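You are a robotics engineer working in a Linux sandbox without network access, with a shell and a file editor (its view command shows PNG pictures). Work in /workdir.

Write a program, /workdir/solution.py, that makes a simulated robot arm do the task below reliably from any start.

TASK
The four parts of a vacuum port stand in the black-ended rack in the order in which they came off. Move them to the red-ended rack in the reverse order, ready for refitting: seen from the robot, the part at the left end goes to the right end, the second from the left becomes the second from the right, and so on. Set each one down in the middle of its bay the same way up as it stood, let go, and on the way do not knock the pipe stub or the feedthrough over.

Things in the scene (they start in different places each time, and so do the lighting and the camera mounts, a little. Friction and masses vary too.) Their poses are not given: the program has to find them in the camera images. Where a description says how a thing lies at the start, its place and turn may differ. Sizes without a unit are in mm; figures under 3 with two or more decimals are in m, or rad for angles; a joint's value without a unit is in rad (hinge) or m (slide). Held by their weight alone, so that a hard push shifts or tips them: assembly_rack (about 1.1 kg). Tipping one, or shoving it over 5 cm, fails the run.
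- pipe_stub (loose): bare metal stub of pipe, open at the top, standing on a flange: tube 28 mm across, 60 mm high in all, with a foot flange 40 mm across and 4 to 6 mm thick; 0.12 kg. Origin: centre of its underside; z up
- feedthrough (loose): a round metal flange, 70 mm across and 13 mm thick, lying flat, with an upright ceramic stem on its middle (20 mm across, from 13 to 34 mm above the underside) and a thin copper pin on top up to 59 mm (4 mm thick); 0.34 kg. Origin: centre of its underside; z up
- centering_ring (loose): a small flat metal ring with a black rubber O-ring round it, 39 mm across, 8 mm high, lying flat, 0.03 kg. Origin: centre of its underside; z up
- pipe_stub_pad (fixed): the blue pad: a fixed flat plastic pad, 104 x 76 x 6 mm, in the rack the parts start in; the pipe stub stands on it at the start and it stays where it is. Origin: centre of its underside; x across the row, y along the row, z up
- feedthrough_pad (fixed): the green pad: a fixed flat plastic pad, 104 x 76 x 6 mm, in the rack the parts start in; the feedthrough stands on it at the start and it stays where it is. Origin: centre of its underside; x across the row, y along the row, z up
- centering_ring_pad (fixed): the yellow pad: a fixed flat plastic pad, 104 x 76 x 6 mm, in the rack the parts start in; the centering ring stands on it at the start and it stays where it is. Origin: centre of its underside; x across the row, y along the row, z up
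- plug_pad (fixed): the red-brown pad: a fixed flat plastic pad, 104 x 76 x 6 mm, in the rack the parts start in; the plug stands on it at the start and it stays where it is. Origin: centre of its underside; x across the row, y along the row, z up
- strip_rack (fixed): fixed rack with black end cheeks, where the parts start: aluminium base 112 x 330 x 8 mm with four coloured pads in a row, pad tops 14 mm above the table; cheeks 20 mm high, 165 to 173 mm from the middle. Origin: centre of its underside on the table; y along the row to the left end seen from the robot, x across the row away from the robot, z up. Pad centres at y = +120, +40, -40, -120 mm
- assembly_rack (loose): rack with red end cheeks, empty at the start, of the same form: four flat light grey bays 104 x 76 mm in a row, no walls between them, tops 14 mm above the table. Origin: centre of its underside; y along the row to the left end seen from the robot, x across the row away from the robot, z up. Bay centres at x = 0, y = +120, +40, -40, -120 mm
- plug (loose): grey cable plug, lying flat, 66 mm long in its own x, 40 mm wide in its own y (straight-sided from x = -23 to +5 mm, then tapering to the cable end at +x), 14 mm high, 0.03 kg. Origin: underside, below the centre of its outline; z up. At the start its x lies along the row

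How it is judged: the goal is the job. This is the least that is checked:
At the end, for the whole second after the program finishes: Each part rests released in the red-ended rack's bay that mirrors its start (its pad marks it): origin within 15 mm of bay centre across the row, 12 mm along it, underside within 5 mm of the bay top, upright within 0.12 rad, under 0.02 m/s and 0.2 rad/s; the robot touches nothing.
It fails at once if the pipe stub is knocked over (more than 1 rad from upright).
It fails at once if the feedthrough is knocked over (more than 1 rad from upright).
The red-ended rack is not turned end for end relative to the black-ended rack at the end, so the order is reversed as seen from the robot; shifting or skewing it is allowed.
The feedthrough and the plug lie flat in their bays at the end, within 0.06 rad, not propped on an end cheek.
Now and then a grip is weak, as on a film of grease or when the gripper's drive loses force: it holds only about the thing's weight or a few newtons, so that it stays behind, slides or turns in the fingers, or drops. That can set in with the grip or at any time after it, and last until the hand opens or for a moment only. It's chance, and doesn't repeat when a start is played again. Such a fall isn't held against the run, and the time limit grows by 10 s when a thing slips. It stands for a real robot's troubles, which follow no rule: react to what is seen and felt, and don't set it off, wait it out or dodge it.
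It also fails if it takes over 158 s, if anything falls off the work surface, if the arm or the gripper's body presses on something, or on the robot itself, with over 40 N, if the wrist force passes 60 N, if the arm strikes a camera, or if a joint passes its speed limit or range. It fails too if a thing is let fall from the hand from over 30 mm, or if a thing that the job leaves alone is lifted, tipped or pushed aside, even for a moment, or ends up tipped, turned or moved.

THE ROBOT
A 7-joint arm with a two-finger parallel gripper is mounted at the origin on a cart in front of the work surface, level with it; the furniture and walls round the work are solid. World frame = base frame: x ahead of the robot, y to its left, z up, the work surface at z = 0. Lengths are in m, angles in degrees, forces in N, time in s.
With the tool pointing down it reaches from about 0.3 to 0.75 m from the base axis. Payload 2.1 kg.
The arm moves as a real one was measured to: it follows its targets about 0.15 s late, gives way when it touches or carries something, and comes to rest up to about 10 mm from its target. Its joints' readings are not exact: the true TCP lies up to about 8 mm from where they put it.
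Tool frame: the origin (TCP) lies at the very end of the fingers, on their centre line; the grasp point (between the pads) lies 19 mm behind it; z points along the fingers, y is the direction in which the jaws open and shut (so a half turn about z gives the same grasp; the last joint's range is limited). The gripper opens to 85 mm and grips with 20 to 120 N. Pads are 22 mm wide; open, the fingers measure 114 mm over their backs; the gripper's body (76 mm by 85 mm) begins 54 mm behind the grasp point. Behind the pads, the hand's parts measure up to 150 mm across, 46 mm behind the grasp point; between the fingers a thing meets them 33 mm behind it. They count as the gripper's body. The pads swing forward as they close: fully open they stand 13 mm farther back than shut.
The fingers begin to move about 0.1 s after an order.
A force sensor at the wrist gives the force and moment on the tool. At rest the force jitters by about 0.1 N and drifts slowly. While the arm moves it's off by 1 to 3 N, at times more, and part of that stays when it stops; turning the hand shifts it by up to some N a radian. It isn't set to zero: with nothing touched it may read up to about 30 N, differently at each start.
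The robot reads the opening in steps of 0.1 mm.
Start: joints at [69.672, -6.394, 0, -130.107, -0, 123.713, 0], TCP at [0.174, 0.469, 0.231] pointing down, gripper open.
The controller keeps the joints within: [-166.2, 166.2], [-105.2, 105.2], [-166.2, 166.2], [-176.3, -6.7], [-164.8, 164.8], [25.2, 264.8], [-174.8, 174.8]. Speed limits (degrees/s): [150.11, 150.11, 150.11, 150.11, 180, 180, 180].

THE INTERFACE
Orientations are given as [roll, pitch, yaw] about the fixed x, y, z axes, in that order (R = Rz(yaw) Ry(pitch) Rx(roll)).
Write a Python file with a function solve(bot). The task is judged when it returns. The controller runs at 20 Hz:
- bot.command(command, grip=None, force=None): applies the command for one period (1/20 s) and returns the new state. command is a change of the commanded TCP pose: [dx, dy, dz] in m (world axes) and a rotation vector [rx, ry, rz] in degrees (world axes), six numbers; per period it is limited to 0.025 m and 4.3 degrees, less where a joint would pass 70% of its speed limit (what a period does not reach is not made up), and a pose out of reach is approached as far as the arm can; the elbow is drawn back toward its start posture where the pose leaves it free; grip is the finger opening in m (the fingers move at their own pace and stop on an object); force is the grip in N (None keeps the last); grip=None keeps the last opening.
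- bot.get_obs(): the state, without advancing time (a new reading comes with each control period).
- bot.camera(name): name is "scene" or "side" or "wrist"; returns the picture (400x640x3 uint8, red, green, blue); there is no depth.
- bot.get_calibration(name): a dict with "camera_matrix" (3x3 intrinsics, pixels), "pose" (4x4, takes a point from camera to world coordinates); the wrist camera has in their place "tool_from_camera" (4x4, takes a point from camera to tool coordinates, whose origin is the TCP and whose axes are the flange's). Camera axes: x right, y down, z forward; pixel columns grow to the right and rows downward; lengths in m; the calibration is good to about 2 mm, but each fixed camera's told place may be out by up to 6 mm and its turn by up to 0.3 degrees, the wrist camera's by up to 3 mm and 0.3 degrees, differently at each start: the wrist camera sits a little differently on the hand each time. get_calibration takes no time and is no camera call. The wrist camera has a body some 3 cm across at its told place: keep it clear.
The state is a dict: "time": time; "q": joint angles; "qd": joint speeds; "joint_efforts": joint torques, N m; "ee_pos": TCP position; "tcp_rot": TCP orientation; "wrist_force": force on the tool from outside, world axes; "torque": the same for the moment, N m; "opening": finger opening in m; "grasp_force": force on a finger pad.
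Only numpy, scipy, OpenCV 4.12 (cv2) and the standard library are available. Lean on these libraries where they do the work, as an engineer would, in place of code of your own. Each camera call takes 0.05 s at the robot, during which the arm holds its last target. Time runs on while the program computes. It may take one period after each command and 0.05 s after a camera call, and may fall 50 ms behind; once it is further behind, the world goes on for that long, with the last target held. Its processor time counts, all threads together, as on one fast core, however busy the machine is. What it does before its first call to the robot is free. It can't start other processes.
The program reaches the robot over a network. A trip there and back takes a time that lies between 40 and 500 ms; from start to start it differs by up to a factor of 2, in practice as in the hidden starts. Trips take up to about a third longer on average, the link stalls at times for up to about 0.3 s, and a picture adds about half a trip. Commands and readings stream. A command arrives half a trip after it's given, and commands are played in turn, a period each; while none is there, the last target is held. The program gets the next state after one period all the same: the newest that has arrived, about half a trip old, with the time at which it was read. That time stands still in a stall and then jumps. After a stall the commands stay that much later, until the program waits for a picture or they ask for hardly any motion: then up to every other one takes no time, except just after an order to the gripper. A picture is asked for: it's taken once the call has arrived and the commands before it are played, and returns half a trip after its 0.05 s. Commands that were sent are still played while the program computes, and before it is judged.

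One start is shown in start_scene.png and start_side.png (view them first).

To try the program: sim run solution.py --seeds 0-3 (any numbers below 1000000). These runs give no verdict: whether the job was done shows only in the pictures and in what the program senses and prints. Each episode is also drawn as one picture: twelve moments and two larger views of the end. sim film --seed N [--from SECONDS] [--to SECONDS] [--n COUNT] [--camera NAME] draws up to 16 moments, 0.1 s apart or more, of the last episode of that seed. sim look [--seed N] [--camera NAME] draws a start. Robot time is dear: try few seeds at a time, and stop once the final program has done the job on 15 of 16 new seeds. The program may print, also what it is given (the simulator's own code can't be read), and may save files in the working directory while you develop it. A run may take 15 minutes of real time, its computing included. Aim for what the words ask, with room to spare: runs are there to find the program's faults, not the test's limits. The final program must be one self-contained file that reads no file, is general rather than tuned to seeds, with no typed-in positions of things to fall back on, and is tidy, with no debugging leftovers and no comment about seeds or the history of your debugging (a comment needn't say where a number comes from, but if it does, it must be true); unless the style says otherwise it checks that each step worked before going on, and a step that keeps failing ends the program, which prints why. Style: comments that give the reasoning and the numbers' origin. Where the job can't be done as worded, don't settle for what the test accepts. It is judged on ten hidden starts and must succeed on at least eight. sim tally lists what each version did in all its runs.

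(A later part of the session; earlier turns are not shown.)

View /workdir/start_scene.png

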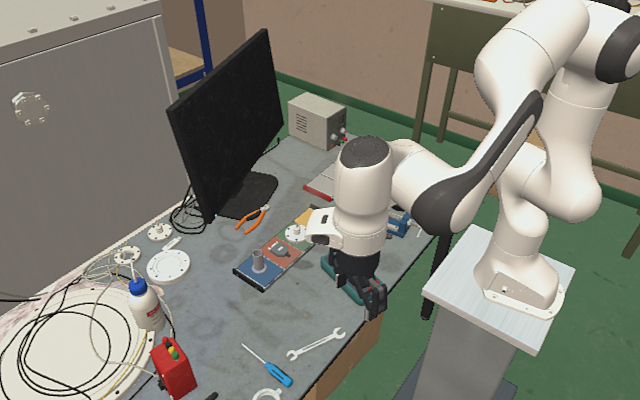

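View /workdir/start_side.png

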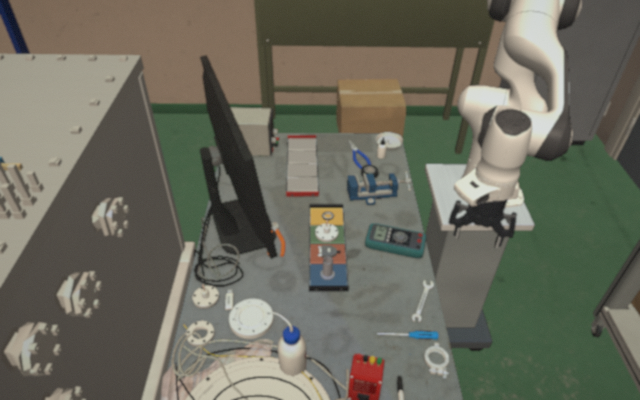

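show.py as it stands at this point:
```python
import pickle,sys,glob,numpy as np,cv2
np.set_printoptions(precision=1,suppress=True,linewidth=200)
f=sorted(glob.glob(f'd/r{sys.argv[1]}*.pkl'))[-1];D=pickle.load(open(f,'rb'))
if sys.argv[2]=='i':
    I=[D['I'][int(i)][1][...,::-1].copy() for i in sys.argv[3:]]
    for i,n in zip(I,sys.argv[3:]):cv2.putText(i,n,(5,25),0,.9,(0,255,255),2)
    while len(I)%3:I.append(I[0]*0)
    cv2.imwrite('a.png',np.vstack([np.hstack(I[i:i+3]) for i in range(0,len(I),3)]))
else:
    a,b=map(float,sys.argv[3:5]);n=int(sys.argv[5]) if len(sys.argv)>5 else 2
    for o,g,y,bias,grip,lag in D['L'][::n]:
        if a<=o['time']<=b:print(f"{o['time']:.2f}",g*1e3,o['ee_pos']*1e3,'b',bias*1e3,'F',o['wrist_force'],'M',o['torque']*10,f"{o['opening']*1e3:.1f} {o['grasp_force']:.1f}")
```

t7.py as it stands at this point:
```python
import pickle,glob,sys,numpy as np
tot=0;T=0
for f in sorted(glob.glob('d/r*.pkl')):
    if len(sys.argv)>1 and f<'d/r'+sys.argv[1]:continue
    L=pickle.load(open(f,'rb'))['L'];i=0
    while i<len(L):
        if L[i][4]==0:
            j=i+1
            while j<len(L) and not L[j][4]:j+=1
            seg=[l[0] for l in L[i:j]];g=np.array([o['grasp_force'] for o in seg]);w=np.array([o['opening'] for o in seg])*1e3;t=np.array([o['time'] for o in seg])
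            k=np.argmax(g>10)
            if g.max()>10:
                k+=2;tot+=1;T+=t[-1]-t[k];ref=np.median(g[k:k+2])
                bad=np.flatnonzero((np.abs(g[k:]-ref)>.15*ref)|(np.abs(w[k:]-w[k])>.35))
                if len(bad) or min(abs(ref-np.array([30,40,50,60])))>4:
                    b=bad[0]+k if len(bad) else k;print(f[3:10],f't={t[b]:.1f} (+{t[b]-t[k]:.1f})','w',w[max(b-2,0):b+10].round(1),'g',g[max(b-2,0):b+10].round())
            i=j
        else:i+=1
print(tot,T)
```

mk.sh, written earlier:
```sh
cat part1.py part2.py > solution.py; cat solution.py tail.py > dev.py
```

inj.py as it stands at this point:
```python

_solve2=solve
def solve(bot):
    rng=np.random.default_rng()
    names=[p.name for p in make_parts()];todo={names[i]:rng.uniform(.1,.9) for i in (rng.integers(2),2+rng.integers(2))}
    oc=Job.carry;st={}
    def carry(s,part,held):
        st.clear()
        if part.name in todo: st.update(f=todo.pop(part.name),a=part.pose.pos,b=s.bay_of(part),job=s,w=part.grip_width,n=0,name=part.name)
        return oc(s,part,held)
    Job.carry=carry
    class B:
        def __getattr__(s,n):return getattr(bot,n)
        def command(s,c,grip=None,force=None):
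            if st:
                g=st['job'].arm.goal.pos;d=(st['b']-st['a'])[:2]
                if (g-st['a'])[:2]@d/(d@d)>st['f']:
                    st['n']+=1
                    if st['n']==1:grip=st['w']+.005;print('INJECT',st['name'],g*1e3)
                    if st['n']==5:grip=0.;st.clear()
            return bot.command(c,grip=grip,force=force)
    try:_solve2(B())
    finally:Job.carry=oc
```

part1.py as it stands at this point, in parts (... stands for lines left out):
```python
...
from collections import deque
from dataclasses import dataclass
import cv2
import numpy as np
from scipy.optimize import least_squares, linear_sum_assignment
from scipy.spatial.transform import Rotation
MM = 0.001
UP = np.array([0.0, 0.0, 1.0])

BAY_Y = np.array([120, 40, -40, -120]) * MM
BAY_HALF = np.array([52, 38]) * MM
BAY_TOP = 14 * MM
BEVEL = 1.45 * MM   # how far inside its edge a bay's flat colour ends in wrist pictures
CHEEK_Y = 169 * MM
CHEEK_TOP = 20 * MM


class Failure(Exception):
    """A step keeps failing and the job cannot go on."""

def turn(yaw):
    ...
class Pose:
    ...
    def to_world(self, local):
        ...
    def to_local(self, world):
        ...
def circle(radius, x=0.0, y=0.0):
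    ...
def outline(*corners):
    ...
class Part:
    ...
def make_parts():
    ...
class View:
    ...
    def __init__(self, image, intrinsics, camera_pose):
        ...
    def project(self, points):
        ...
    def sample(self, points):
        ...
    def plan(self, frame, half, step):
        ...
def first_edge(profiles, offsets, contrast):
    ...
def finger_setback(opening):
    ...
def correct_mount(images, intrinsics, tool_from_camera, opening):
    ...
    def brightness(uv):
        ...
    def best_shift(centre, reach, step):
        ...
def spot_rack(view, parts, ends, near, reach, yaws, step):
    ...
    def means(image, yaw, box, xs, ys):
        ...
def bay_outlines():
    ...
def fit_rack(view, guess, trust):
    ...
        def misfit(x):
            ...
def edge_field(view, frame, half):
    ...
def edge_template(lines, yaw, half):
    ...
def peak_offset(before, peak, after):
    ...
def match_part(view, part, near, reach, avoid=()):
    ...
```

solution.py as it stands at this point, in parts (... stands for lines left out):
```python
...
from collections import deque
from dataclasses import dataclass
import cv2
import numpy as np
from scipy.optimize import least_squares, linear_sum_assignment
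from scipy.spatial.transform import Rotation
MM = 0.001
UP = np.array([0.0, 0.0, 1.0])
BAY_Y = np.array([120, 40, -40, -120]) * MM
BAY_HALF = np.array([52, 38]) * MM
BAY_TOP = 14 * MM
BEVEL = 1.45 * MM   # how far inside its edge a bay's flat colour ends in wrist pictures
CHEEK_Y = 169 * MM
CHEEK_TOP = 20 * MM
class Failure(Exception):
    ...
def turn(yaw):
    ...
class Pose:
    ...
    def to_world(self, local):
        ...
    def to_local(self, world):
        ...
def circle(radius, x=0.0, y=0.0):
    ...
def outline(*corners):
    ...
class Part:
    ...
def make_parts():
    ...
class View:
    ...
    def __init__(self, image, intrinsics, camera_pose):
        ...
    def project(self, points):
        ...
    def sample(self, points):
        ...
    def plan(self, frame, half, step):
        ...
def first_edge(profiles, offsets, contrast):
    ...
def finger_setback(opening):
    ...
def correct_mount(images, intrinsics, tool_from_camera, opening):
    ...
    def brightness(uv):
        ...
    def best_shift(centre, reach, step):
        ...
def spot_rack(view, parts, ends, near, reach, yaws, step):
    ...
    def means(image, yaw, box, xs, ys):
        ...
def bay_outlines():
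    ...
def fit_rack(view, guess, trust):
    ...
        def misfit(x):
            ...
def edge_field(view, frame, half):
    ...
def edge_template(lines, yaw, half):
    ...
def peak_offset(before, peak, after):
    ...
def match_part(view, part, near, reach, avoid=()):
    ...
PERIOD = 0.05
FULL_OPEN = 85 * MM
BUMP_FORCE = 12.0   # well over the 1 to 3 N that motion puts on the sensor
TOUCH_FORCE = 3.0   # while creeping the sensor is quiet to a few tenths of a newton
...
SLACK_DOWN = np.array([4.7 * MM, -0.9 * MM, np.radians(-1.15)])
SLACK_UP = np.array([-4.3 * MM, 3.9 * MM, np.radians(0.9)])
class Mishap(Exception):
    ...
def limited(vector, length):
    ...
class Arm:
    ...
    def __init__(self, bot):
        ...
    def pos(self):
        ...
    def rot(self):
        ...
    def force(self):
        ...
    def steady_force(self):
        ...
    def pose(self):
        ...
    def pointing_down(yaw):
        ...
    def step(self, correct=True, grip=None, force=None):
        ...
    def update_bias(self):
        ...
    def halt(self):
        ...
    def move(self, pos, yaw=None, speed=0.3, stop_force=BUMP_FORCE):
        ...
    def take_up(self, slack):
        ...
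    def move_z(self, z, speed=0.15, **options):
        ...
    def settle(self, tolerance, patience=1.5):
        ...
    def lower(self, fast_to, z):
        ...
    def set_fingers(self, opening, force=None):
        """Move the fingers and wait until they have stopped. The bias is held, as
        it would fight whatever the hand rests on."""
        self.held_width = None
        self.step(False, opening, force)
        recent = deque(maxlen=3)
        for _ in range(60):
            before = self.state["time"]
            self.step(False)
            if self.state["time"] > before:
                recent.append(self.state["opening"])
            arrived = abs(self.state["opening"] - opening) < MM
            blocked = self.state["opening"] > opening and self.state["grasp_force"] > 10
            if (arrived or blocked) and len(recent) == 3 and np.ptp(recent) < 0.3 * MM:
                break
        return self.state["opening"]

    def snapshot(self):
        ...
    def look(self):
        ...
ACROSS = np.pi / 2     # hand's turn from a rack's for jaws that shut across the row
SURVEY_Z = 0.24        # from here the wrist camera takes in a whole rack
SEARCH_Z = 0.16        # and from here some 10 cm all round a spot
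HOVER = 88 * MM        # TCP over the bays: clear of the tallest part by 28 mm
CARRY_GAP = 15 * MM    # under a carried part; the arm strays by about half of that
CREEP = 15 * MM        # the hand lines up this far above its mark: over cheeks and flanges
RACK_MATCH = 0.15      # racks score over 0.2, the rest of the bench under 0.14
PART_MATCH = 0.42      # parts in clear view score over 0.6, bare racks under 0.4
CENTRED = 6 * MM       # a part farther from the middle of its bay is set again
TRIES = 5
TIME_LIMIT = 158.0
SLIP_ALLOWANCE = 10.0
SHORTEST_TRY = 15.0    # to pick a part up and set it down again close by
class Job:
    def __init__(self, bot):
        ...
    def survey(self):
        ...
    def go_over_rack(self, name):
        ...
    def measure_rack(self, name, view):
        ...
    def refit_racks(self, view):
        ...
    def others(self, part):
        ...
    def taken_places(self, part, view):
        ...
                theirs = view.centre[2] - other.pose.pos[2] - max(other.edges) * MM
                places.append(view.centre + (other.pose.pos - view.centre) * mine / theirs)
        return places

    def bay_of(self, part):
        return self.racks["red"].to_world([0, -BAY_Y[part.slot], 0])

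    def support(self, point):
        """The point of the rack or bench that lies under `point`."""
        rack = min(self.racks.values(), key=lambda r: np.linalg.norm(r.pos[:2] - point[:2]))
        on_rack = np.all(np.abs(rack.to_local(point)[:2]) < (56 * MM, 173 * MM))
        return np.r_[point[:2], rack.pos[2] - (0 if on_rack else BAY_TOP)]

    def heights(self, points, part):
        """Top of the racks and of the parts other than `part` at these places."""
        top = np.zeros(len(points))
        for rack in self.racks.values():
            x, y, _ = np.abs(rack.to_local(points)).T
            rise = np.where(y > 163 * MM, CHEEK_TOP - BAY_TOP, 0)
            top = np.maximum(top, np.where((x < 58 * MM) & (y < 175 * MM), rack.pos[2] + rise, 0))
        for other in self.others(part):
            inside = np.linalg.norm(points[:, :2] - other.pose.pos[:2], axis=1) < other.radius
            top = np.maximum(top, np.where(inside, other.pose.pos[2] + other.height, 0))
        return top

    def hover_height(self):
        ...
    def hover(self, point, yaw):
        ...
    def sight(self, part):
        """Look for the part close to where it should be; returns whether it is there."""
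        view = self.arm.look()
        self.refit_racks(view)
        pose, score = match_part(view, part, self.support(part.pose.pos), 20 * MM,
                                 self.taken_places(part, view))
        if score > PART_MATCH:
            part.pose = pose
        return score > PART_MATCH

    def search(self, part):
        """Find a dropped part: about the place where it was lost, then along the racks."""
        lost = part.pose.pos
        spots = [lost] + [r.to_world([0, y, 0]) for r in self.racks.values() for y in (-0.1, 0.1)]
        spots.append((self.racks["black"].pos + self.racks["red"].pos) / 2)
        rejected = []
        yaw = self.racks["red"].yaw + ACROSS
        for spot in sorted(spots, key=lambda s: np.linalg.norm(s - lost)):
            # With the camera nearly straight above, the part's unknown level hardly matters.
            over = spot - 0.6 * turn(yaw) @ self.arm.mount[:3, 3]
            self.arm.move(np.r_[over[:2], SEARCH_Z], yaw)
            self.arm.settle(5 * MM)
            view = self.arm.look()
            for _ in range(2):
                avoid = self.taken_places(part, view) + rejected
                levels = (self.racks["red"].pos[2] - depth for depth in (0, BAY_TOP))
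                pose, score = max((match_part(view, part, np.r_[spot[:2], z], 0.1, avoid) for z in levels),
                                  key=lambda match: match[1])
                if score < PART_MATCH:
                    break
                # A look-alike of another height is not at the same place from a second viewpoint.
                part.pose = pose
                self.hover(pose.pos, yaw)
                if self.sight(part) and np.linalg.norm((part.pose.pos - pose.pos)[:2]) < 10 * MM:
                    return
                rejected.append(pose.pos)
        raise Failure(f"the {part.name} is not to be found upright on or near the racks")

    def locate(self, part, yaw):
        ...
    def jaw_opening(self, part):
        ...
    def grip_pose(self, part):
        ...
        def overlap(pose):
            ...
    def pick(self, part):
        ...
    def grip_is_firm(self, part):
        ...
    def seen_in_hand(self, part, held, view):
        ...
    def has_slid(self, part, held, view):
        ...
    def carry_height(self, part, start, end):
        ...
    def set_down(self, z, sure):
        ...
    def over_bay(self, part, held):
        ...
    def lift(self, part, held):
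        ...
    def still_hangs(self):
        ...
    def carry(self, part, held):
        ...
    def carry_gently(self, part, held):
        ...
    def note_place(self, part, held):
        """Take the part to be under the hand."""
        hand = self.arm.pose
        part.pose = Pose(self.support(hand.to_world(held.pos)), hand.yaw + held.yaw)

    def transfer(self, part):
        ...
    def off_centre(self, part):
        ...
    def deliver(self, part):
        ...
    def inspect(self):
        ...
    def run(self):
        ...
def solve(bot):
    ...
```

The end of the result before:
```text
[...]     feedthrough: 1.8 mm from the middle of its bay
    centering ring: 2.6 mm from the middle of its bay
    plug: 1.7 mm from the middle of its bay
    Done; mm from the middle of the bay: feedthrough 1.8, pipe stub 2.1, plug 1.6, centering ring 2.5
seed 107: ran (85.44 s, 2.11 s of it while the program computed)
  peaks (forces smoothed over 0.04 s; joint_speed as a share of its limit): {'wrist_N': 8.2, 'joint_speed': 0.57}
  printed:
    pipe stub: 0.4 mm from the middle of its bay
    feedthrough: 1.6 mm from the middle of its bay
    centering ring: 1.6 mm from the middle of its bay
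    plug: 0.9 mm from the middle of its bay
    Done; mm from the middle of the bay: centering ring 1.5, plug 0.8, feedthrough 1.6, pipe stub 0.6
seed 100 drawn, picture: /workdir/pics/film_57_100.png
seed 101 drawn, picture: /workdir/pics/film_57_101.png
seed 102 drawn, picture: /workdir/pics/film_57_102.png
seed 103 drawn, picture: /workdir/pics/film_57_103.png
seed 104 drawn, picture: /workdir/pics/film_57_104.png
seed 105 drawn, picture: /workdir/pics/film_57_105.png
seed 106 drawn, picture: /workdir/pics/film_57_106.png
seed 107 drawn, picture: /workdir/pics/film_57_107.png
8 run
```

```bash
cd /workdir; python3 - <<'E'
s=open('part2.py').read()
a='''        for _ in range(60):
            before'''
assert s.count(a)==1
s=s.replace(a,'''        for i in range(60):
            before''')
a='''            blocked = self.state["opening"] > opening and self.state["grasp_force"] > 10
'''
assert s.count(a)==1
s=s.replace(a,'''            # Until the order can have arrived, a light force may be the tips resting on a pad.
            least_force = 10 if i * PERIOD < self.lag + 0.2 else 0.3
            blocked = self.state["opening"] > opening and self.state["grasp_force"] > least_force
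''')
open('part2.py','w').write(s)
E
sh mk.sh; sed -i 's/oc=Job.carry;st={}/oc=Job.carry;st={}/' inj.py; sim run devinj.py --seeds 13-15 2>&1 | grep -v drawn
```

```text
seed 13: ran (110.62 s, 1.88 s of it while the program computed)
  peaks (forces smoothed over 0.04 s; joint_speed as a share of its limit): {'wrist_N': 24.53, 'joint_speed': 0.33}
  printed:
      14.9 INJECT pipe stub [510.2 132.2  59.2]
      20.8 pipe stub: 14.1 mm from the middle of its bay
      25.7 pipe stub: the pads press with only 32 N, gripping again
      33.2 pipe stub: 1.2 mm from the middle of its bay
      51.8 feedthrough: 3.9 mm from the middle of its bay
      62.3 INJECT centering ring [530.7 262.5  94.1]
      62.9 centering ring: it slipped out of the grip
      66.8 centering ring: 28.8 mm from the middle of its bay
      79.4 centering ring: 3.4 mm from the middle of its bay
     101.5 plug: 2.9 mm from the middle of its bay
     109.2 Done; mm from the middle of the bay: pipe stub 1.0, feedthrough 3.9, centering ring 3.4, plug 2.9
    log d/r2234120_2636 slots [0, 1, 2, 3]
seed 14: ran (138.26 s, 2.48 s of it while the program computed)
  peaks (forces smoothed over 0.04 s; joint_speed as a share of its limit): {'wrist_N': 9.32, 'joint_speed': 0.36}
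  printed:
      15.5 pipe stub: the grip has weakened
      20.2 pipe stub: 164.2 mm from the middle of its bay
      24.6 pipe stub: the pads press with only 14 N, gripping again
      33.8 pipe stub: 1.6 mm from the middle of its bay
      43.1 INJECT feedthrough [559.6  84.6 110.8]
      43.6 feedthrough: it slipped out of the grip
      46.8 feedthrough: not where it should be, searching
      50.6 feedthrough: 231.4 mm from the middle of its bay
      67.0 feedthrough: 5.2 mm from the middle of its bay
      75.7 INJECT centering ring [560.    5.4  95.4]
      76.2 centering ring: it slipped out of the grip
      79.1 centering ring: not where it should be, searching
      83.2 centering ring: 236.8 mm from the middle of its bay
      89.1 centering ring: it slipped out of the grip
      92.3 centering ring: 237.3 mm from the middle of its bay
     106.3 centering ring: 2.1 mm from the middle of its bay
     128.7 plug: 2.4 mm from the middle of its bay
     136.8 Done; mm from the middle of the bay: pipe stub 1.8, centering ring 2.1, feedthrough 5.1, plug 2.3
    log d/r2234644_2635 slots [0, 2, 1, 3]
seed 15: ran (64.78 s, 2.1 s of it while the program computed)
  peaks (forces smoothed over 0.04 s; joint_speed as a share of its limit): {'wrist_N': 8.58, 'joint_speed': 0.29}
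  printed:
      29.3 pipe stub: 0.2 mm from the middle of its bay
      38.5 INJECT feedthrough [535.2 180.6  56. ]
      39.1 feedthrough: it slipped out of the grip
      42.8 feedthrough: not where it should be, searching
      63.4 Stopped: the feedthrough is not to be found upright on or near the racks
    log d/r2233354_2637 slots [1, 3, 0, 2]
3 run
```

```bash
cd /workdir; sed -n '/INJECT/,$p' d/r2233354*.txt; python3 show.py 2233354 i 11 12 13; python3 show.py 2234120 l 14.8 19.5 2; python3 t7.py 2234; sed -n '/INJECT cent/,/106/p' d/r2234644*.txt | head -32
```

View /workdir/a.png

```text
  38.5 [10] >> INJECT feedthrough [535.2 180.6  56. ]
  39.1 [10] >> feedthrough: it slipped out of the grip
  39.3 [10] fingers 0.0 [575.   70.1  67.2] gf 0
  40.1 [10] fingers 50.0 [587.5  48.7  63.7] gf 0
  42.8 [11] match feedthrough 0.11 reach 0.02 at [567.4 134.    4.4] d [11.1  8.9  0. ] 30.9
  42.8 [11] >> feedthrough: not where it should be, searching
  44.5 [12] match feedthrough 0.79 reach 0.1 at [539.8 175.1  18. ] d [-16.5  50.1   0. ] 28.6
  44.6 [12] match feedthrough 0.48 reach 0.1 at [540.2 178.    4. ] d [-16.1  52.9   0. ] 27.3
  46.1 [13] rack [528.2 358.6  17.7] -8.3 d [ 0.1 -0.  -0.7]
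  46.1 [13] match feedthrough 0.35 reach 0.02 at [540.9 189.    3.7] d [ 1.1 13.9  0. ] 12.8
  46.2 [13] match feedthrough 0.18 reach 0.1 at [491.7 224.6  18. ] d [-64.7  99.5   0. ] 18.0
  46.3 [13] match feedthrough 0.16 reach 0.1 at [596.5 223.4   4. ] d [40.2 98.3  0. ] 36.3
  48.0 [14] match feedthrough 0.15 reach 0.1 at [513.7 159.6  18. ] d [-56.5  49.3   0. ] 30.3
  48.1 [14] match feedthrough 0.15 reach 0.1 at [475.4 152.4   4. ] d [-94.8  42.    0. ] 24.0
  49.7 [15] match feedthrough 0.24 reach 0.1 at [537.3 304.7  18. ] d [23.8 45.   0. ] 13.0
  49.8 [15] match feedthrough 0.25 reach 0.1 at [541.1 309.7   4. ] d [27.7 50.   0. ] 13.5
  52.6 [16] match feedthrough 0.20 reach 0.1 at [599.2 -17.8  18. ] d [-18.9  20.3   0. ] 25.6
  52.7 [16] match feedthrough 0.19 reach 0.1 at [596.4 -23.8   4. ] d [-21.8  14.3   0. ] 27.0
  57.7 [17] match feedthrough 0.28 reach 0.1 at [557.3 468.3  18. ] d [14.5 10.8  0. ] 47.2
  57.9 [17] match feedthrough 0.29 reach 0.1 at [519.1 474.3   4. ] d [-23.7  16.7   0. ] 20.7
  63.3 [18] match feedthrough 0.26 reach 0.1 at [ 592.8 -167.    18. ] d [-13.7  70.7   0. ] 43.6
  63.4 [18] match feedthrough 0.27 reach 0.1 at [ 630.6 -170.7    4. ] d [24.2 67.   0. ] 34.9
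  63.4 [18] >> Stopped: the feedthrough is not to be found upright on or near the racks
14.85 [521.4 114.1  59.2] [555.2  65.8  56.6] b [-6.4 -1.5  8.3] F [-1.3 15.9  3. ] M [-1.7 -1.  -0.8] 26.9 49.2
14.93 [510.2 132.2  59.2] [541.3  86.6  58. ] b [-7.1 -1.9  8.8] F [-1.3 15.7  4.1] M [-1.3 -0.7 -0.9] 26.9 49.2
15.04 [502.2 145.1  59.2] [523.3 111.9  59.5] b [-7.5 -2.2  9. ] F [-1.3 16.6  3.2] M [-0.8 -0.2 -1.1] 26.9 49.2
15.15 [498.1 151.8  59.2] [507.6 132.5  60.9] b [-7.4 -2.1  8.9] F [-2.3 17.   5. ] M [-0.6  0.3 -1.1] 32.6 0.0
15.25 [497.5 152.7  59.2] [496.6 146.   62.7] b [-6.9 -1.8  8.3] F [-0.2 15.1  3.9] M [-6.9 -8.2 -0.9] 33.0 2.3
15.34 [497.5 152.7  59.2] [492.1 152.7  64.7] b [-5.9 -1.2  7.3] F [-2.  17.3  4.6] M [-1.   0.5 -1.1] 27.4 32.9
15.45 [497.5 152.7  59.2] [489.1 154.6  64.5] b [-4.8 -0.5  6.1] F [-2.4 16.8  6.9] M [-1.6  2.7 -1.2] 26.5 48.2
15.55 [497.5 152.7  59.2] [489.1 154.   64.5] b [-3.6 -0.3  4.9] F [-3.3 16.7  7.8] M [-0.6  5.9 -1.3] 26.5 48.0
15.65 [497.5 152.7  59.2] [489.2 153.9  64.5] b [-2.4 -0.6  3.7] F [-3.4 16.8  7.3] M [-0.2  6.5 -1.2] 26.5 47.9
15.74 [497.5 152.7  59.2] [489.2 153.8  64.5] b [-1.1 -0.9  2.4] F [-3.5 17.   7.2] M [ 0.1  7.  -1.2] 26.5 47.8
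15.85 [497.5 152.7  59.2] [489.4 153.3  64.5] b [ 0.1 -1.2  1.2] F [-3.9 17.5  7.3] M [ 1.5  8.6 -1.5] 26.5 47.6
15.94 [497.5 152.7  59.2] [489.6 152.7  64.5] b [ 1.3 -1.3 -0. ] F [-3.9 17.8  7. ] M [ 2.3  8.  -1.6] 26.5 47.6
16.04 [497.5 152.7  59.2] [490.2 152.1  64.5] b [ 2.5 -1.3 -1.3] F [-3.8 17.8  8. ] M [ 2.5  8.8 -1.6] 26.5 47.6
16.15 [497.5 152.7  59.2] [490.3 151.6  64.3] b [ 3.8 -1.1 -2.5] F [-4.7 18.1  9.2] M [ 3.5 11.8 -1.7] 26.5 47.5
16.25 [497.5 152.7  59.2] [490.3 151.4  64.3] b [ 5.  -0.8 -3.7] F [-5.1 18.2 10.1] M [ 3.8 12.2 -1.6] 26.5 47.4
16.35 [497.5 152.7  59.2] [490.4 151.3  64.2] b [ 6.2 -0.5 -5. ] F [-5.5 18.4 11.3] M [ 4.2 13.9 -1.6] 26.5 47.3
16.45 [497.5 152.7  59.2] [490.6 151.3  64.1] b [ 7.5 -0.2 -6.2] F [-6.7 18.6 13.1] M [ 4.6 18.2 -1.8] 26.5 47.0
16.55 [497.5 152.7  59.2] [490.9 151.5  64. ] b [ 8.7  0.2 -7.4] F [-8.1 18.6 15.1] M [ 4.3 22.8 -1.8] 26.3 46.8
16.64 [497.5 152.7  59.2] [491.2 151.8  64. ] b [ 9.9  0.4 -8.6] F [-9.  18.4 16.8] M [ 3.9 26.5 -1.6] 26.3 46.6
16.74 [497.5 152.7  59.2] [491.5 152.1  63.9] b [11.2  0.6 -9.8] F [-10.1  18.   18.5] M [ 3.2 30.7 -1.6] 26.3 46.4
16.84 [497.5 152.7  59.2] [491.7 152.4  63.9] b [ 12.4   0.7 -11. ] F [-11.6  17.9  20.3] M [ 2.4 34.8 -1.5] 26.3 46.3
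17.12 [498.  152.9  59.2] [499.3 150.9  62.2] b [ 13.6   0.8 -12.2] F [-9.3 16.4 20.1] M [-1.  27.  -1.2] 25.9 51.6
17.23 [500.3 154.2  59.2] [499.4 151.   62.2] b [ 13.1   1.2 -12.9] F [-9.2 16.4 20.1] M [-1.3 26.  -1.3] 25.9 51.5
17.33 [500.8 154.5  59.2] [499.6 151.   62.2] b [10.3  0.9 -9.4] F [-10.9  15.8  22.1] M [-2.9 32.2 -1.2] 25.9 51.6
17.43 [500.8 154.5  59.2] [500.9 151.6  62.2] b [ 5.1 -0.7 -0.9] F [-9.9 15.1 21.7] M [-4.6 28.4 -1. ] 25.9 51.6
17.52 [500.8 154.5  57.4] [501.7 152.   62.4] b [ 5.1 -0.7 -0.9] F [-8.  15.8 16.7] M [-2.9 21.5 -1.1] 25.9 51.2
17.63 [500.8 154.5  55.6] [501.7 152.1  62.4] b [ 5.  -0.4 -1.3] F [-7.7 15.6 16.5] M [-3.4 20.7 -1.1] 25.9 51.2
17.65 [500.8 154.5  53.8] [501.7 152.1  62.4] b [ 4.8  0.2 -1.3] F [-7.7 15.6 16.5] M [-3.5 20.6 -1.2] 25.9 51.2
17.82 [500.8 154.5  52. ] [501.7 152.1  62.4] b [ 4.7  0.5 -1.3] F [-7.6 15.4 16.6] M [-4.  20.1 -1.1] 25.9 51.2
17.93 [500.8 154.5  50.2] [501.7 152.2  62.4] b [ 4.4  1.1 -1.3] F [-7.5 15.2 16.9] M [-4.8 19.6 -1.2] 25.9 51.2
18.03 [500.8 154.5  48.4] [501.6 152.3  62.4] b [ 4.2  1.7 -1.3] F [-7.1 14.9 17.3] M [-5.5 19.  -1.1] 25.9 51.3
18.06 [500.8 154.5  46.6] [501.6 152.3  62.4] b [ 4.   2.2 -1.3] F [-7.  14.9 17.6] M [-5.6 18.7 -1.2] 25.9 51.3
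18.22 [500.8 154.5  44.8] [501.6 152.3  62.3] b [ 4.   2.2 -1.3] F [-7.  14.3 19.6] M [-7.4 18.5 -1.2] 25.9 51.5
18.33 [500.8 154.5  43. ] [501.6 152.4  62.3] b [ 3.8  2.7 -1.3] F [-6.9 14.2 20.5] M [-7.9 18.5 -1.2] 25.9 51.5
18.43 [500.8 154.5  41.2] [501.5 152.4  62.3] b [ 3.6  3.3 -1.3] F [-7.  13.7 22.2] M [-9.1 19.  -1.4] 25.9 51.6
18.53 [500.8 154.5  39.4] [501.5 152.3  62.2] b [ 3.6  3.3 -1.3] F [-7.5 13.5 24.1] M [-9.6 20.6 -1.3] 25.9 51.7
18.63 [501.5 152.3  62.2] [501.5 152.4  62.2] b [0.9 2.5 0.6] F [-7.5 13.1 25.8] M [-10.8  20.5  -1.4] 25.9 51.9
18.73 [501.5 152.3  62.2] [501.4 152.4  62.1] b [-0.4  2.   1.5] F [-7.5 12.8 27.4] M [-11.5  21.1  -1.3] 25.9 52.2
18.82 [501.5 152.3  62.2] [501.5 152.3  62.1] b [-0.4  2.   1.5] F [-8.5 12.9 27.3] M [-11.1  23.5  -1.3] 25.9 52.3
18.93 [501.5 152.3  62.2] [501.7 152.8  62.8] b [-0.4  2.   1.5] F [-3.4 15.9  7.5] M [-3.4  7.  -1.2] 25.9 50.5
19.03 [501.5 152.3  62.2] [501.7 152.7  62.8] b [-0.4  2.   1.5] F [-1.4 16.3  4.7] M [-1.4  0.  -1.3] 31.9 0.0
19.12 [501.5 152.3  62.2] [501.7 152.6  62.8] b [-0.4  2.   1.5] F [-1.7 16.5  4.9] M [-1.5  0.4 -1.2] 45.5 0.0
19.23 [501.5 152.3  62.2] [501.7 152.7  62.8] b [-0.4  2.   1.5] F [-1.7 16.5  4.8] M [-1.5  0.4 -1.2] 57.9 0.0
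19.33 [501.5 152.3  62.2] [501.7 152.8  62.8] b [-0.4  2.   1.5] F [-1.7 16.5  4.8] M [-1.6  0.4 -1.2] 58.0 0.0
19.43 [501.7 152.8  62.8] [501.7 152.8  62.8] b [-3.3  1.2  3.1] F [-1.6 16.5  4.7] M [-1.5  0.3 -1.3] 58.0 0.0
2234120 t=15.1 (+2.3) w [26.9 26.9 27.4 32.6 33.  33.  32.5 27.4 26.5 26.5 26.5 26.5] g [49. 49. 19.  0.  0.  2.  1. 33. 48. 48. 48. 48.]
2234120 t=62.6 (+3.9) w [36.4 36.4 37.  43.1 44.  44.  43.5 36.8 29.5 23.3 14.5  6.9] g [30. 30. 17.  0.  0.  0.  0.  0.  0.  0.  0.  0.]
2234644 t=15.5 (+1.4) w [26.9 26.9 27.4 27.4 27.4 27.4 27.4 27.4 27.4 27.4 27.4 27.4] g [49. 49. 22. 22. 22. 22. 22. 22. 22. 22. 22. 22.]
2234644 t=43.3 (+3.3) w [17.6 17.6 21.1 24.9 25.  25.  20.2 12.9  5.5  0.3  0.   0. ] g [59. 59.  0.  0.  0.  0.  0.  0.  0.  0.  0.  0.]
2234644 t=75.9 (+2.4) w [36.3 36.3 42.2 43.9 44.  44.  38.  30.7 24.5 15.7  8.2  1.1] g [30. 30.  0.  0.  0.  0.  0.  0.  0.  0.  0.  0.]
2234644 t=88.6 (+0.5) w [36.4 36.4 37.4 38.4 38.4 38.4 38.4 38.4 38.4 38.4 38.4 35.9] g [30. 30. 12.  2.  2.  2.  2.  2.  2.  2.  2.  0.]
16 85.31670000000001
  75.7 [26] >> INJECT centering ring [560.    5.4  95.4]
  76.2 [26] >> centering ring: it slipped out of the grip
  76.5 [26] fingers 0.0 [542.4 144.7  98.3] gf 0
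  77.3 [26] fingers 61.0 [544.9 134.3  98. ] gf 0
  79.1 [27] match centering ring 0.11 reach 0.02 at [535.4  85.7   4.2] d [-19.3  13.3   0. ] 0.0
  79.1 [27] >> centering ring: not where it should be, searching
  81.8 [28] match centering ring 0.95 reach 0.1 at [561.1   3.   19.4] d [  6.5 -69.4   0. ] 0.0
  81.8 [28] match centering ring 0.89 reach 0.1 at [561.5   2.    5.4] d [  6.8 -70.4   0. ] 0.0
  83.2 [29] rack [ 570.9 -124.3   18.7] 5.7 d [-0.5  1.1  0.5]
  83.2 [29] match centering ring 0.94 reach 0.02 at [561.5   2.4  18.7] d [ 0.3 -0.6  0. ] 0.0
  83.2 [29] >> centering ring: 236.8 mm from the middle of its bay
  84.0 [30] rack [ 570.  -124.    18.7] 5.5 d [-0.9  0.3 -0.1]
  84.0 [30] match centering ring 0.94 reach 0.02 at [560.9   2.8  18.7] d [-0.6  0.3  0. ] 0.0
  87.3 [30] creep False z-target 1.3 xy err [-0.3  0.2] rot [-179.9   -0.1   95.7] lag 0.22
  88.0 [30] fingers 36.4 [561.3   3.   18.7] gf 30
  88.4 [31] match centering ring 0.90 reach 0.008 at [561.2   4.   18.7] d [-0.1  1.2  0. ] 0.0
  89.1 [31] >> centering ring: it slipped out of the grip
  89.4 [31] fingers 0.0 [564.   4.  73.] gf 0
  90.1 [31] fingers 61.0 [558.    3.8  73.3] gf 0
  92.3 [32] rack [ 571.3 -124.8   19. ] 5.6 d [ 1.3 -0.8  0.3]
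  92.3 [32] match centering ring 0.94 reach 0.02 at [562.8   2.1  19. ] d [ 1.9 -0.7  0. ] 0.0
  92.3 [32] >> centering ring: 237.3 mm from the middle of its bay
  92.9 [33] rack [ 570.2 -124.6   18.8] 5.5 d [-1.1  0.2 -0.2]
  92.9 [33] match centering ring 0.95 reach 0.02 at [561.9   2.3  18.8] d [-0.9  0.2  0. ] 0.0
  96.0 [33] creep False z-target 1.1 xy err [-0.  -0.1] rot [-179.9    0.2   95.5] lag 0.22
  96.7 [33] fingers 36.3 [563.1   2.2  20.5] gf 30
  96.9 [34] match centering ring 0.90 reach 0.008 at [563.    4.   18.8] d [-0.2  1.5  0. ] 0.0
  98.4 [35] match centering ring 0.89 reach 0.008 at [557.9   4.8  93.1] d [-0.1  0.5  0. ] 0.0
 100.4 [36] rack [544.3 278.2  17.9] 3.1 d [ 0.5 -0.5 -1.5]
 100.4 [36] match centering ring 0.88 reach 0.008 at [549.  240.4  91.4] d [-0.  -0.5  0. ] 0.0
 103.7 [36] creep True z-target 26.0 xy err [-0. -0.] rot [180.    0.4  93.4] lag 0.26
 104.4 [36] fingers 61.0 [547.5 234.6  20.7] gf 0
```

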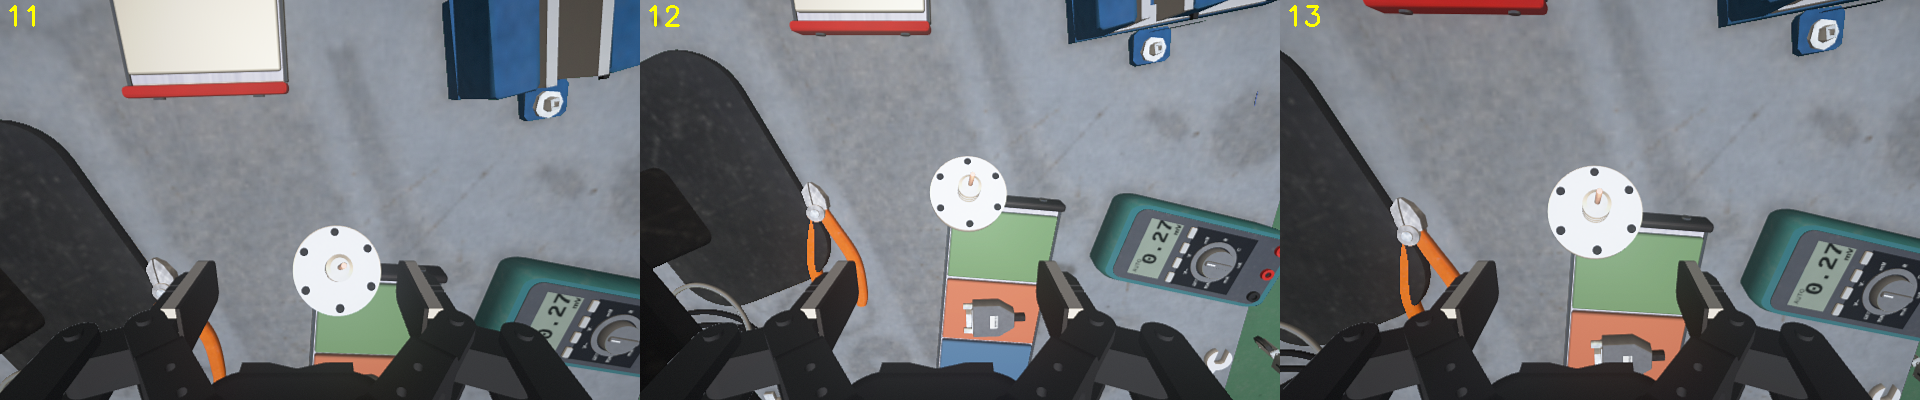

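```bash
cd /workdir; python3 - <<'E'
s=open('part2.py').read()
def sub(a,b):
    global s
    assert s.count(a)==1,a;s=s.replace(a,b)
i=s.index("    def support(");j=s.index("    def heights(")
s=s[:i]+'''    def levels(self, point, radius):
        """Heights at which something of this radius can rest at `point`: on a rack, on
        the bench, or about either if it may lean on the rack's edge."""
        rack = min(self.racks.values(), key=lambda r: np.linalg.norm(r.pos[:2] - point[:2]))
        beyond = np.max(np.abs(rack.to_local(point)[:2]) - RACK_HALF)
        return [rack.pos[2]] * int(beyond < radius) + [rack.pos[2] - BAY_TOP] * int(beyond > 0)

'''+s[j:]
sub('''        pose, score = match_part(view, part, self.support(part.pose.pos), 20 * MM,
                                 self.taken_places(part, view))
''','''        near = part.pose.pos
        pose, score = match_at_levels(view, part, near, self.levels(near, part.radius), 20 * MM,
                                      self.taken_places(part, view))
''')
sub('''                avoid = self.taken_places(part, view) + rejected
                levels = (self.racks["red"].pos[2] - depth for depth in (0, BAY_TOP))
                pose, score = max((match_part(view, part, np.r_[spot[:2], z], 0.1, avoid) for z in levels),
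                                  key=lambda match: match[1])
''','''                pose, score = match_at_levels(view, part, spot, levels, 0.1,
                                              self.taken_places(part, view) + rejected)
''')
sub('''        rejected = []
''','''        levels = self.racks["red"].pos[2] - np.array([0, BAY_TOP])
        rejected = []
''')
sub('''        part.pose = Pose(self.support(hand.to_world(held.pos)), hand.yaw + held.yaw)
''','''        under = hand.to_world(held.pos)
        part.pose = Pose(np.r_[under[:2], self.levels(under, part.radius)[0]], hand.yaw + held.yaw)
''')
sub("(x < 58 * MM) & (y < 175 * MM)","(x < RACK_HALF[0] + 2 * MM) & (y < RACK_HALF[1] + 2 * MM)")
sub('''            top = np.maximum(top, np.where((x < RACK_HALF[0] + 2 * MM) & (y < RACK_HALF[1] + 2 * MM), rack''','''            inside = (x < RACK_HALF[0] + 2 * MM) & (y < RACK_HALF[1] + 2 * MM)
            top = np.maximum(top, np.where(inside, rack''')
open('part2.py','w').write(s)
s=open('part1.py').read()
sub("CHEEK_Y = 169","RACK_HALF = np.array([56, 173]) * MM\nCHEEK_Y = 169")
s+='''

def match_at_levels(view, part, near, levels, reach, avoid):
    """The best match over several heights; only the right one gives the true size."""
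    return max((match_part(view, part, np.r_[near[:2], z], reach, avoid) for z in levels),
               key=lambda match: match[1])
'''
open('part1.py','w').write(s)
s=open('inj.py').read()
s=s.replace("    oc=Job.carry","    todo={'feedthrough':None}\n    oc=Job.carry").replace("if (g-st['a'])[:2]@d/(d@d)>st['f']:","if g[1]<.186:")
open('inj2.py','w').write(s)
E
sh mk.sh; cat dev.py inj2.py > devinj.py; sim run devinj.py --seeds 15; sed -n '/INJECT/,$p' $(ls -t d/r*.txt|head -1) | head -40
```

```text
seed 15: ran (122.7 s, 2.21 s of it while the program computed)
  peaks (forces smoothed over 0.04 s; joint_speed as a share of its limit): {'wrist_N': 8.11, 'joint_speed': 0.51}
  printed:
      29.5 pipe stub: 0.5 mm from the middle of its bay
      38.8 INJECT feedthrough [535.1 180.6  55.9]
      39.4 feedthrough: it slipped out of the grip
      43.0 feedthrough: not where it should be, searching
      46.3 feedthrough: 210.2 mm from the middle of its bay
      58.8 feedthrough: 9.7 mm from the middle of its bay
      71.2 feedthrough: 1.0 mm from the middle of its bay
      92.9 centering ring: 0.8 mm from the middle of its bay
     113.6 plug: 0.2 mm from the middle of its bay
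     121.2 Done; mm from the middle of the bay: centering ring 1.0, pipe stub 0.6, plug 0.2, feedthrough 1.1
    log d/r2237098_2751 slots [1, 3, 0, 2]
seed 15 drawn, picture: /workdir/pics/film_61_15.png
1 run
  38.8 [10] >> INJECT feedthrough [535.1 180.6  55.9]
  39.4 [10] >> feedthrough: it slipped out of the grip
  39.6 [10] fingers 0.0 [579.4  57.   68. ] gf 0
  40.3 [10] fingers 50.0 [587.3  48.7  63.3] gf 0
  43.0 [11] match feedthrough 0.11 reach 0.02 at [565.8 132.6   4.4] d [9.4 7.5 0. ] 28.4
  43.0 [11] >> feedthrough: not where it should be, searching
  44.6 [12] match feedthrough 0.76 reach 0.1 at [540.1 175.6  17.8] d [-16.3  50.6   0. ] 26.7
  44.8 [12] match feedthrough 0.45 reach 0.1 at [541.  178.1   3.8] d [-15.4  53.1   0. ] 25.1
  46.2 [13] rack [528.3 358.5  18.1] -8.3 d [ 0.2 -0.  -0.3]
  46.2 [13] match feedthrough 0.61 reach 0.02 at [541.2 177.1  18.1] d [1.1 1.5 0. ] 26.0
  46.3 [13] match feedthrough 0.35 reach 0.02 at [542.1 179.    4.1] d [2.  3.4 0. ] 24.4
  46.3 [13] >> feedthrough: 210.2 mm from the middle of its bay
  47.2 [14] rack [527.5 357.7  18.1] -8.4 d [-0.8 -0.9  0.1]
  47.2 [14] match feedthrough 0.64 reach 0.02 at [540.3 176.2  18.1] d [-0.9 -0.8  0. ] 24.5
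  47.3 [14] match feedthrough 0.34 reach 0.02 at [539.7 179.    4.1] d [-1.5  2.   0. ] 26.1
  50.4 [14] creep True z-target 3.5 xy err [ 0. -0.] rot [179.9   0.   81.7] lag 0.29
  51.3 [14] fingers 16.2 [540.4 175.8  41.5] gf 59
  51.6 [15] match feedthrough 0.44 reach 0.008 at [540.1 174.6  18.1] d [-0.4 -1.5  0. ] 24.3
  52.7 [16] match feedthrough 0.45 reach 0.008 at [539.2 174.4  36.5] d [-0.1 -0.3  0. ] 24.1
  55.0 [17] rack [ 611.7 -135.8   18.5] -3.2 d [-0.4  2.1  0.8]
  55.0 [17] match feedthrough 0.36 reach 0.008 at [621.4 -17.3  37.5] d [-0.2  0.6  0. ] 28.3
  56.4 [17] creep True z-target 38.3 xy err [-0.1  0.3] rot [-179.8   -0.3   86.8] lag 0.28
  57.2 [17] fingers 50.0 [618.2 -12.6  54.7] gf 0
  58.8 [18] rack [ 610.7 -136.7   18.2] -3.4 d [-1.  -0.8 -0.3]
  58.8 [18] match feedthrough 0.86 reach 0.02 at [617.9  -7.1  18.2] d [-0.1  7.4  0. ] 30.7
  58.8 [18] >> feedthrough: 9.7 mm from the middle of its bay
  59.6 [19] rack [ 611.1 -137.    18.8] -3.4 d [ 0.4 -0.3  0.5]
  59.6 [19] match feedthrough 0.83 reach 0.02 at [618.3  -7.5  18.8] d [ 0.4 -0.4  0. ] 30.6
  62.7 [19] creep False z-target 1.4 xy err [-1.2  0.2] rot [-180.     0.1   86.5] lag 0.28
  63.3 [19] fingers 17.6 [618.   -7.4  35.8] gf 59
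  63.5 [20] match feedthrough 0.59 reach 0.008 at [618.1  -5.9  18.8] d [0.1 1.6 0. ] 31.3
  64.7 [21] match feedthrough 0.59 reach 0.008 at [617.6  -5.9  37.1] d [-0.1 -0.   0. ] 31.0
  65.6 [22] rack [ 611.5 -135.8   18.7] -3.3 d [ 0.4  1.2 -0. ]
  65.6 [22] match feedthrough 0.56 reach 0.008 at [617.6 -17.6  37.2] d [ 0.1 -0.1  0. ] 29.9
  68.7 [22] creep True z-target 25.2 xy err [-0. -0.] rot [-179.8    0.3   86.7] lag 0.28
  69.4 [22] fingers 50.0 [617.1 -18.1  35.9] gf 0
  71.2 [23] rack [ 611.2 -136.5   18.4] -3.4 d [-0.3 -0.7 -0.3]
  71.2 [23] match feedthrough 0.86 reach 0.02 at [617.3 -17.1  18.4] d [ 0.  -0.9  0. ] 30.8
  71.2 [23] >> feedthrough: 1.0 mm from the middle of its bay
  75.7 [24] rack [521.3 359.1  20.4] -8.8 d [-6.2  1.4  2.2]
```

```bash
cd /workdir; md5sum solution.py; sim run solution.py --seeds 200-207 2>&1 | grep -vE "drawn|printed|from the middle of its bay$"; sim run solution.py --seeds 208-215 2>&1 | grep -vE "drawn|printed|from the middle of its bay$"; sim tally
python3 - <<'E'
import cv2,glob,numpy as np
T=[]
for s in range(200,216):
    im=cv2.imread(glob.glob(f'/workdir/pics/film_*_{s}.png')[-1])[675:,600:]
    c=cv2.resize(im[120:400,200:380],None,fx=1.35,fy=1.9,interpolation=cv2.INTER_CUBIC);cv2.putText(c,str(s),(3,20),0,.7,(0,255,255),2);T.append(c)
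cv2.imwrite('/workdir/a.png',np.vstack([np.hstack(T[:8]),np.hstack(T[8:])]))
E
```

View /workdir/a.png

```text
343320a20fb4496cf0dc3a953cf9000c  solution.py
seed 200: ran (88.94 s, 1.87 s of it while the program computed)
  peaks (forces smoothed over 0.04 s; joint_speed as a share of its limit): {'wrist_N': 6.95, 'joint_speed': 0.62}
    Done; mm from the middle of the bay: centering ring 1.7, pipe stub 0.3, feedthrough 1.9, plug 1.6
seed 201: ran (86.23 s, 1.81 s of it while the program computed)
  peaks (forces smoothed over 0.04 s; joint_speed as a share of its limit): {'wrist_N': 6.79, 'joint_speed': 0.59}
    Done; mm from the middle of the bay: pipe stub 2.5, centering ring 1.5, feedthrough 1.8, plug 0.8
seed 202: ran (93.32 s, 1.77 s of it while the program computed)
  peaks (forces smoothed over 0.04 s; joint_speed as a share of its limit): {'wrist_N': 6.33, 'joint_speed': 0.61}
    Done; mm from the middle of the bay: centering ring 3.2, feedthrough 3.6, plug 1.8, pipe stub 0.2
seed 203: ran (89.98 s, 1.72 s of it while the program computed)
  peaks (forces smoothed over 0.04 s; joint_speed as a share of its limit): {'wrist_N': 9.3, 'joint_speed': 0.57}
    Done; mm from the middle of the bay: pipe stub 1.5, plug 0.7, centering ring 2.0, feedthrough 1.8
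seed 204: ran (88.36 s, 1.81 s of it while the program computed)
  peaks (forces smoothed over 0.04 s; joint_speed as a share of its limit): {'wrist_N': 7.08, 'joint_speed': 0.6}
    centering ring: the pads press with only 4 N, gripping again
    Done; mm from the middle of the bay: feedthrough 2.6, plug 0.8, pipe stub 1.2, centering ring 1.5
seed 205: ran (106.26 s, 1.71 s of it while the program computed)
  peaks (forces smoothed over 0.04 s; joint_speed as a share of its limit): {'wrist_N': 8.63, 'joint_speed': 0.58}
    feedthrough: it slid in the fingers
    Done; mm from the middle of the bay: feedthrough 2.4, centering ring 0.9, pipe stub 0.5, plug 0.8
seed 206: ran (100.3 s, 1.85 s of it while the program computed)
  peaks (forces smoothed over 0.04 s; joint_speed as a share of its limit): {'wrist_N': 7.89, 'joint_speed': 0.56}
    Done; mm from the middle of the bay: feedthrough 0.2, centering ring 1.3, pipe stub 0.4, plug 0.7
seed 207: ran (91.51 s, 1.76 s of it while the program computed)
  peaks (forces smoothed over 0.04 s; joint_speed as a share of its limit): {'wrist_N': 9.57, 'joint_speed': 0.61}
    Done; mm from the middle of the bay: feedthrough 3.0, centering ring 1.7, plug 0.7, pipe stub 0.7
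8 run
seed 208: ran (92.92 s, 2.12 s of it while the program computed)
  peaks (forces smoothed over 0.04 s; joint_speed as a share of its limit): {'wrist_N': 9.1, 'joint_speed': 0.57}
    Done; mm from the middle of the bay: plug 1.2, pipe stub 1.7, feedthrough 0.6, centering ring 0.5
seed 209: ran (87.43 s, 1.82 s of it while the program computed)
  peaks (forces smoothed over 0.04 s; joint_speed as a share of its limit): {'wrist_N': 9.24, 'joint_speed': 0.37}
    Done; mm from the middle of the bay: plug 1.3, pipe stub 0.8, feedthrough 1.9, centering ring 2.2
seed 210: ran (93.3 s, 1.95 s of it while the program computed)
  peaks (forces smoothed over 0.04 s; joint_speed as a share of its limit): {'wrist_N': 8.48, 'joint_speed': 0.35}
    Done; mm from the middle of the bay: centering ring 1.8, feedthrough 1.6, plug 2.5, pipe stub 2.3
seed 211: ran (86.77 s, 1.86 s of it while the program computed)
  peaks (forces smoothed over 0.04 s; joint_speed as a share of its limit): {'wrist_N': 7.08, 'joint_speed': 0.55}
    Done; mm from the middle of the bay: pipe stub 1.0, feedthrough 3.6, plug 2.4, centering ring 1.3
seed 212: ran (84.08 s, 1.68 s of it while the program computed)
  peaks (forces smoothed over 0.04 s; joint_speed as a share of its limit): {'wrist_N': 6.85, 'joint_speed': 0.36}
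    Done; mm from the middle of the bay: centering ring 1.4, pipe stub 1.1, feedthrough 2.1, plug 1.9
seed 213: ran (87.71 s, 1.84 s of it while the program computed)
  peaks (forces smoothed over 0.04 s; joint_speed as a share of its limit): {'wrist_N': 6.99, 'joint_speed': 0.32}
    Done; mm from the middle of the bay: feedthrough 0.6, centering ring 2.4, pipe stub 2.3, plug 3.0
seed 214: ran (89.88 s, 2.13 s of it while the program computed)
  peaks (forces smoothed over 0.04 s; joint_speed as a share of its limit): {'wrist_N': 7.29, 'joint_speed': 0.57}
    plug: the pads press with only 6 N, gripping again
    Done; mm from the middle of the bay: centering ring 1.8, pipe stub 0.7, feedthrough 4.0, plug 2.1
seed 215: ran (102.37 s, 1.74 s of it while the program computed)
  peaks (forces smoothed over 0.04 s; joint_speed as a share of its limit): {'wrist_N': 7.06, 'joint_speed': 0.62}
    Done; mm from the middle of the bay: centering ring 2.1, feedthrough 0.8, pipe stub 0.2, plug 1.5
8 run
versions 1-1: 1 runs
version 2, p1.py: 2 runs, on seeds 0,5; peak wrist force 17 N, highest fall 0 mm
version 3, dev.py: 1 runs, on seeds 0; peak wrist force 22 N, highest fall 0 mm
version 4, p2.py: 1 runs, on seeds 1; peak wrist force 1 N, highest fall 0 mm
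version 5, dev.py: 4 runs, on seeds 1-4; peak wrist force 15 N, highest fall 1 mm
version 6, dev.py: 8 runs, on seeds 1,5-11; peak wrist force 8 N, highest fall 0 mm
version 7, p3.py: 20 runs, on seeds 12-31; peak wrist force 0 N, highest fall 0 mm
version 8, devinj.py: 4 runs, on seeds 8,10-12; peak wrist force 14 N, highest fall 56 mm
version 9, dev.py: 8 runs, on seeds 32-39; peak wrist force 10 N, highest fall 0 mm
version 10, solution.py: 8 runs, on seeds 100-107; peak wrist force 11 N, highest fall 0 mm
version 11, devinj.py: 3 runs, on seeds 13-15; peak wrist force 24 N, highest fall 53 mm
version 12, devinj.py: 1 runs, on seeds 15; peak wrist force 8 N, highest fall 5 mm
version 13, solution.py as it stands: 16 runs, on seeds 200-215; peak wrist force 10 N, highest fall 0 mm
```

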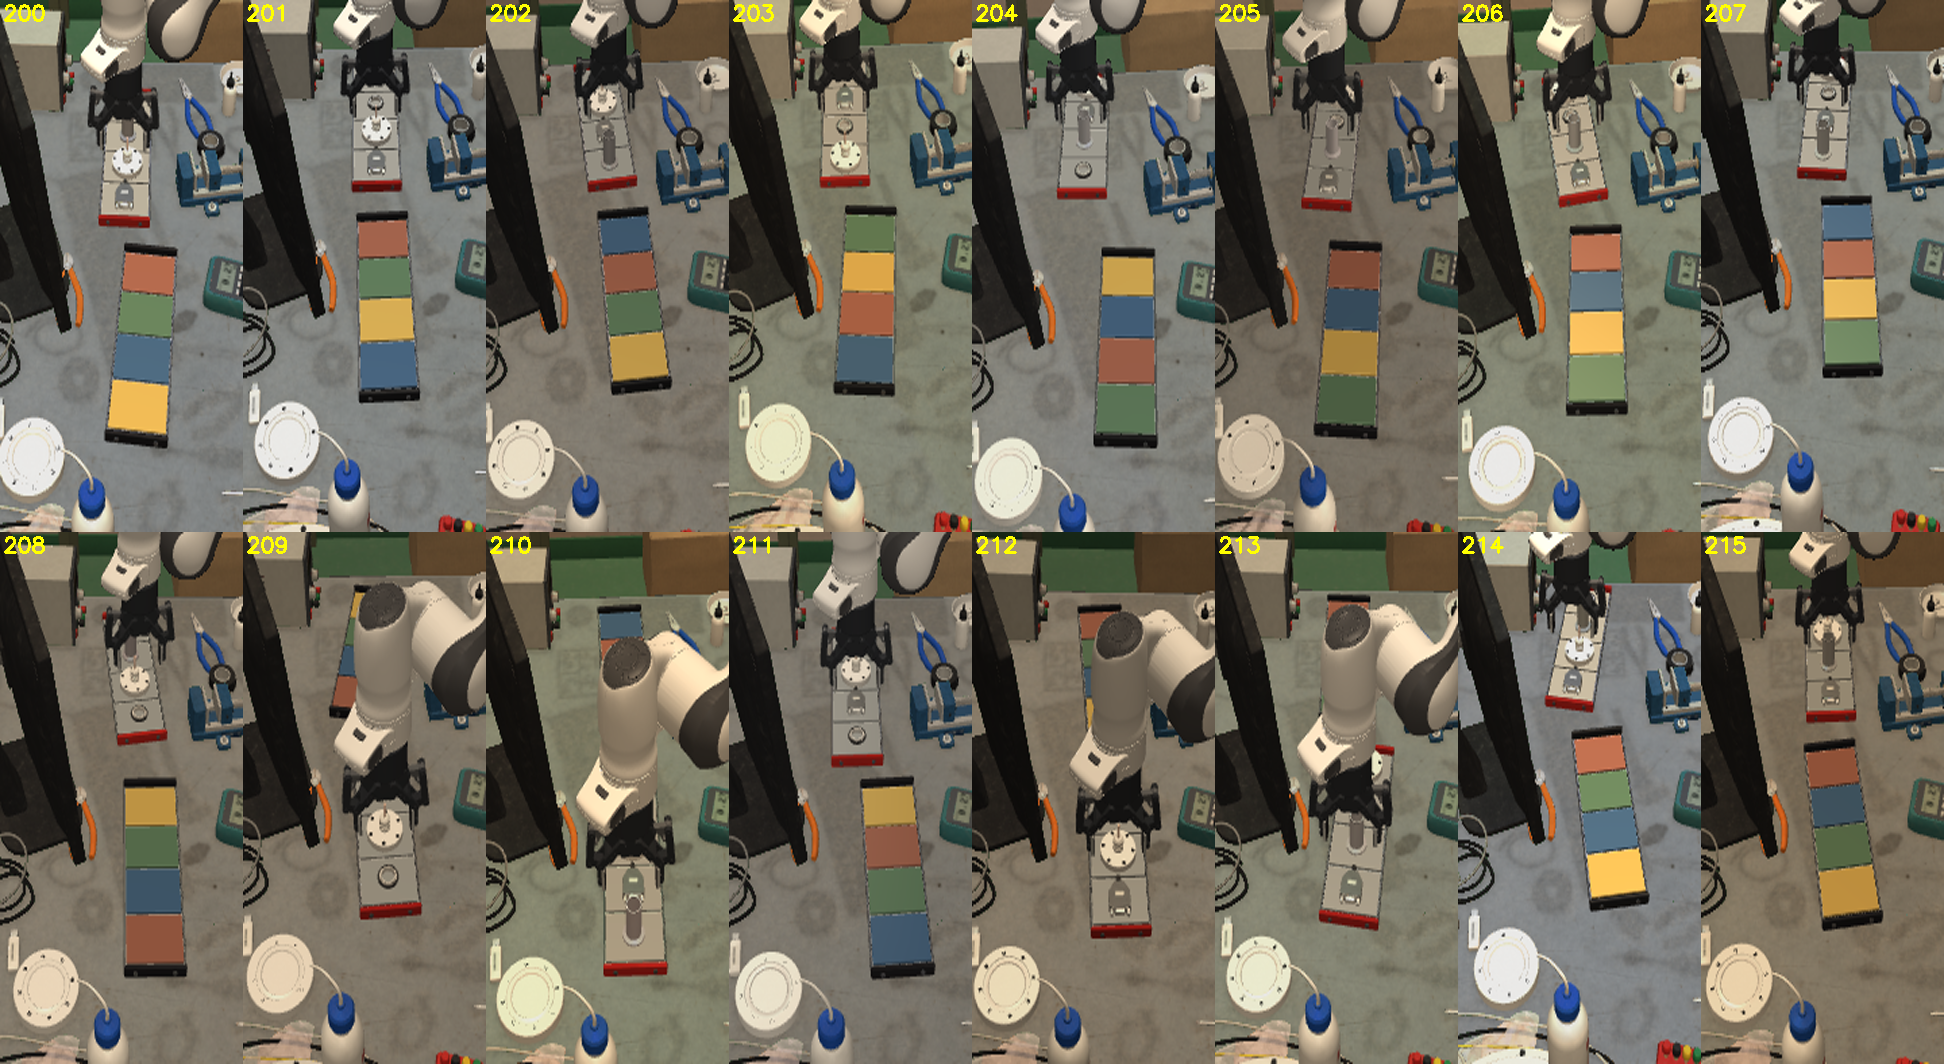

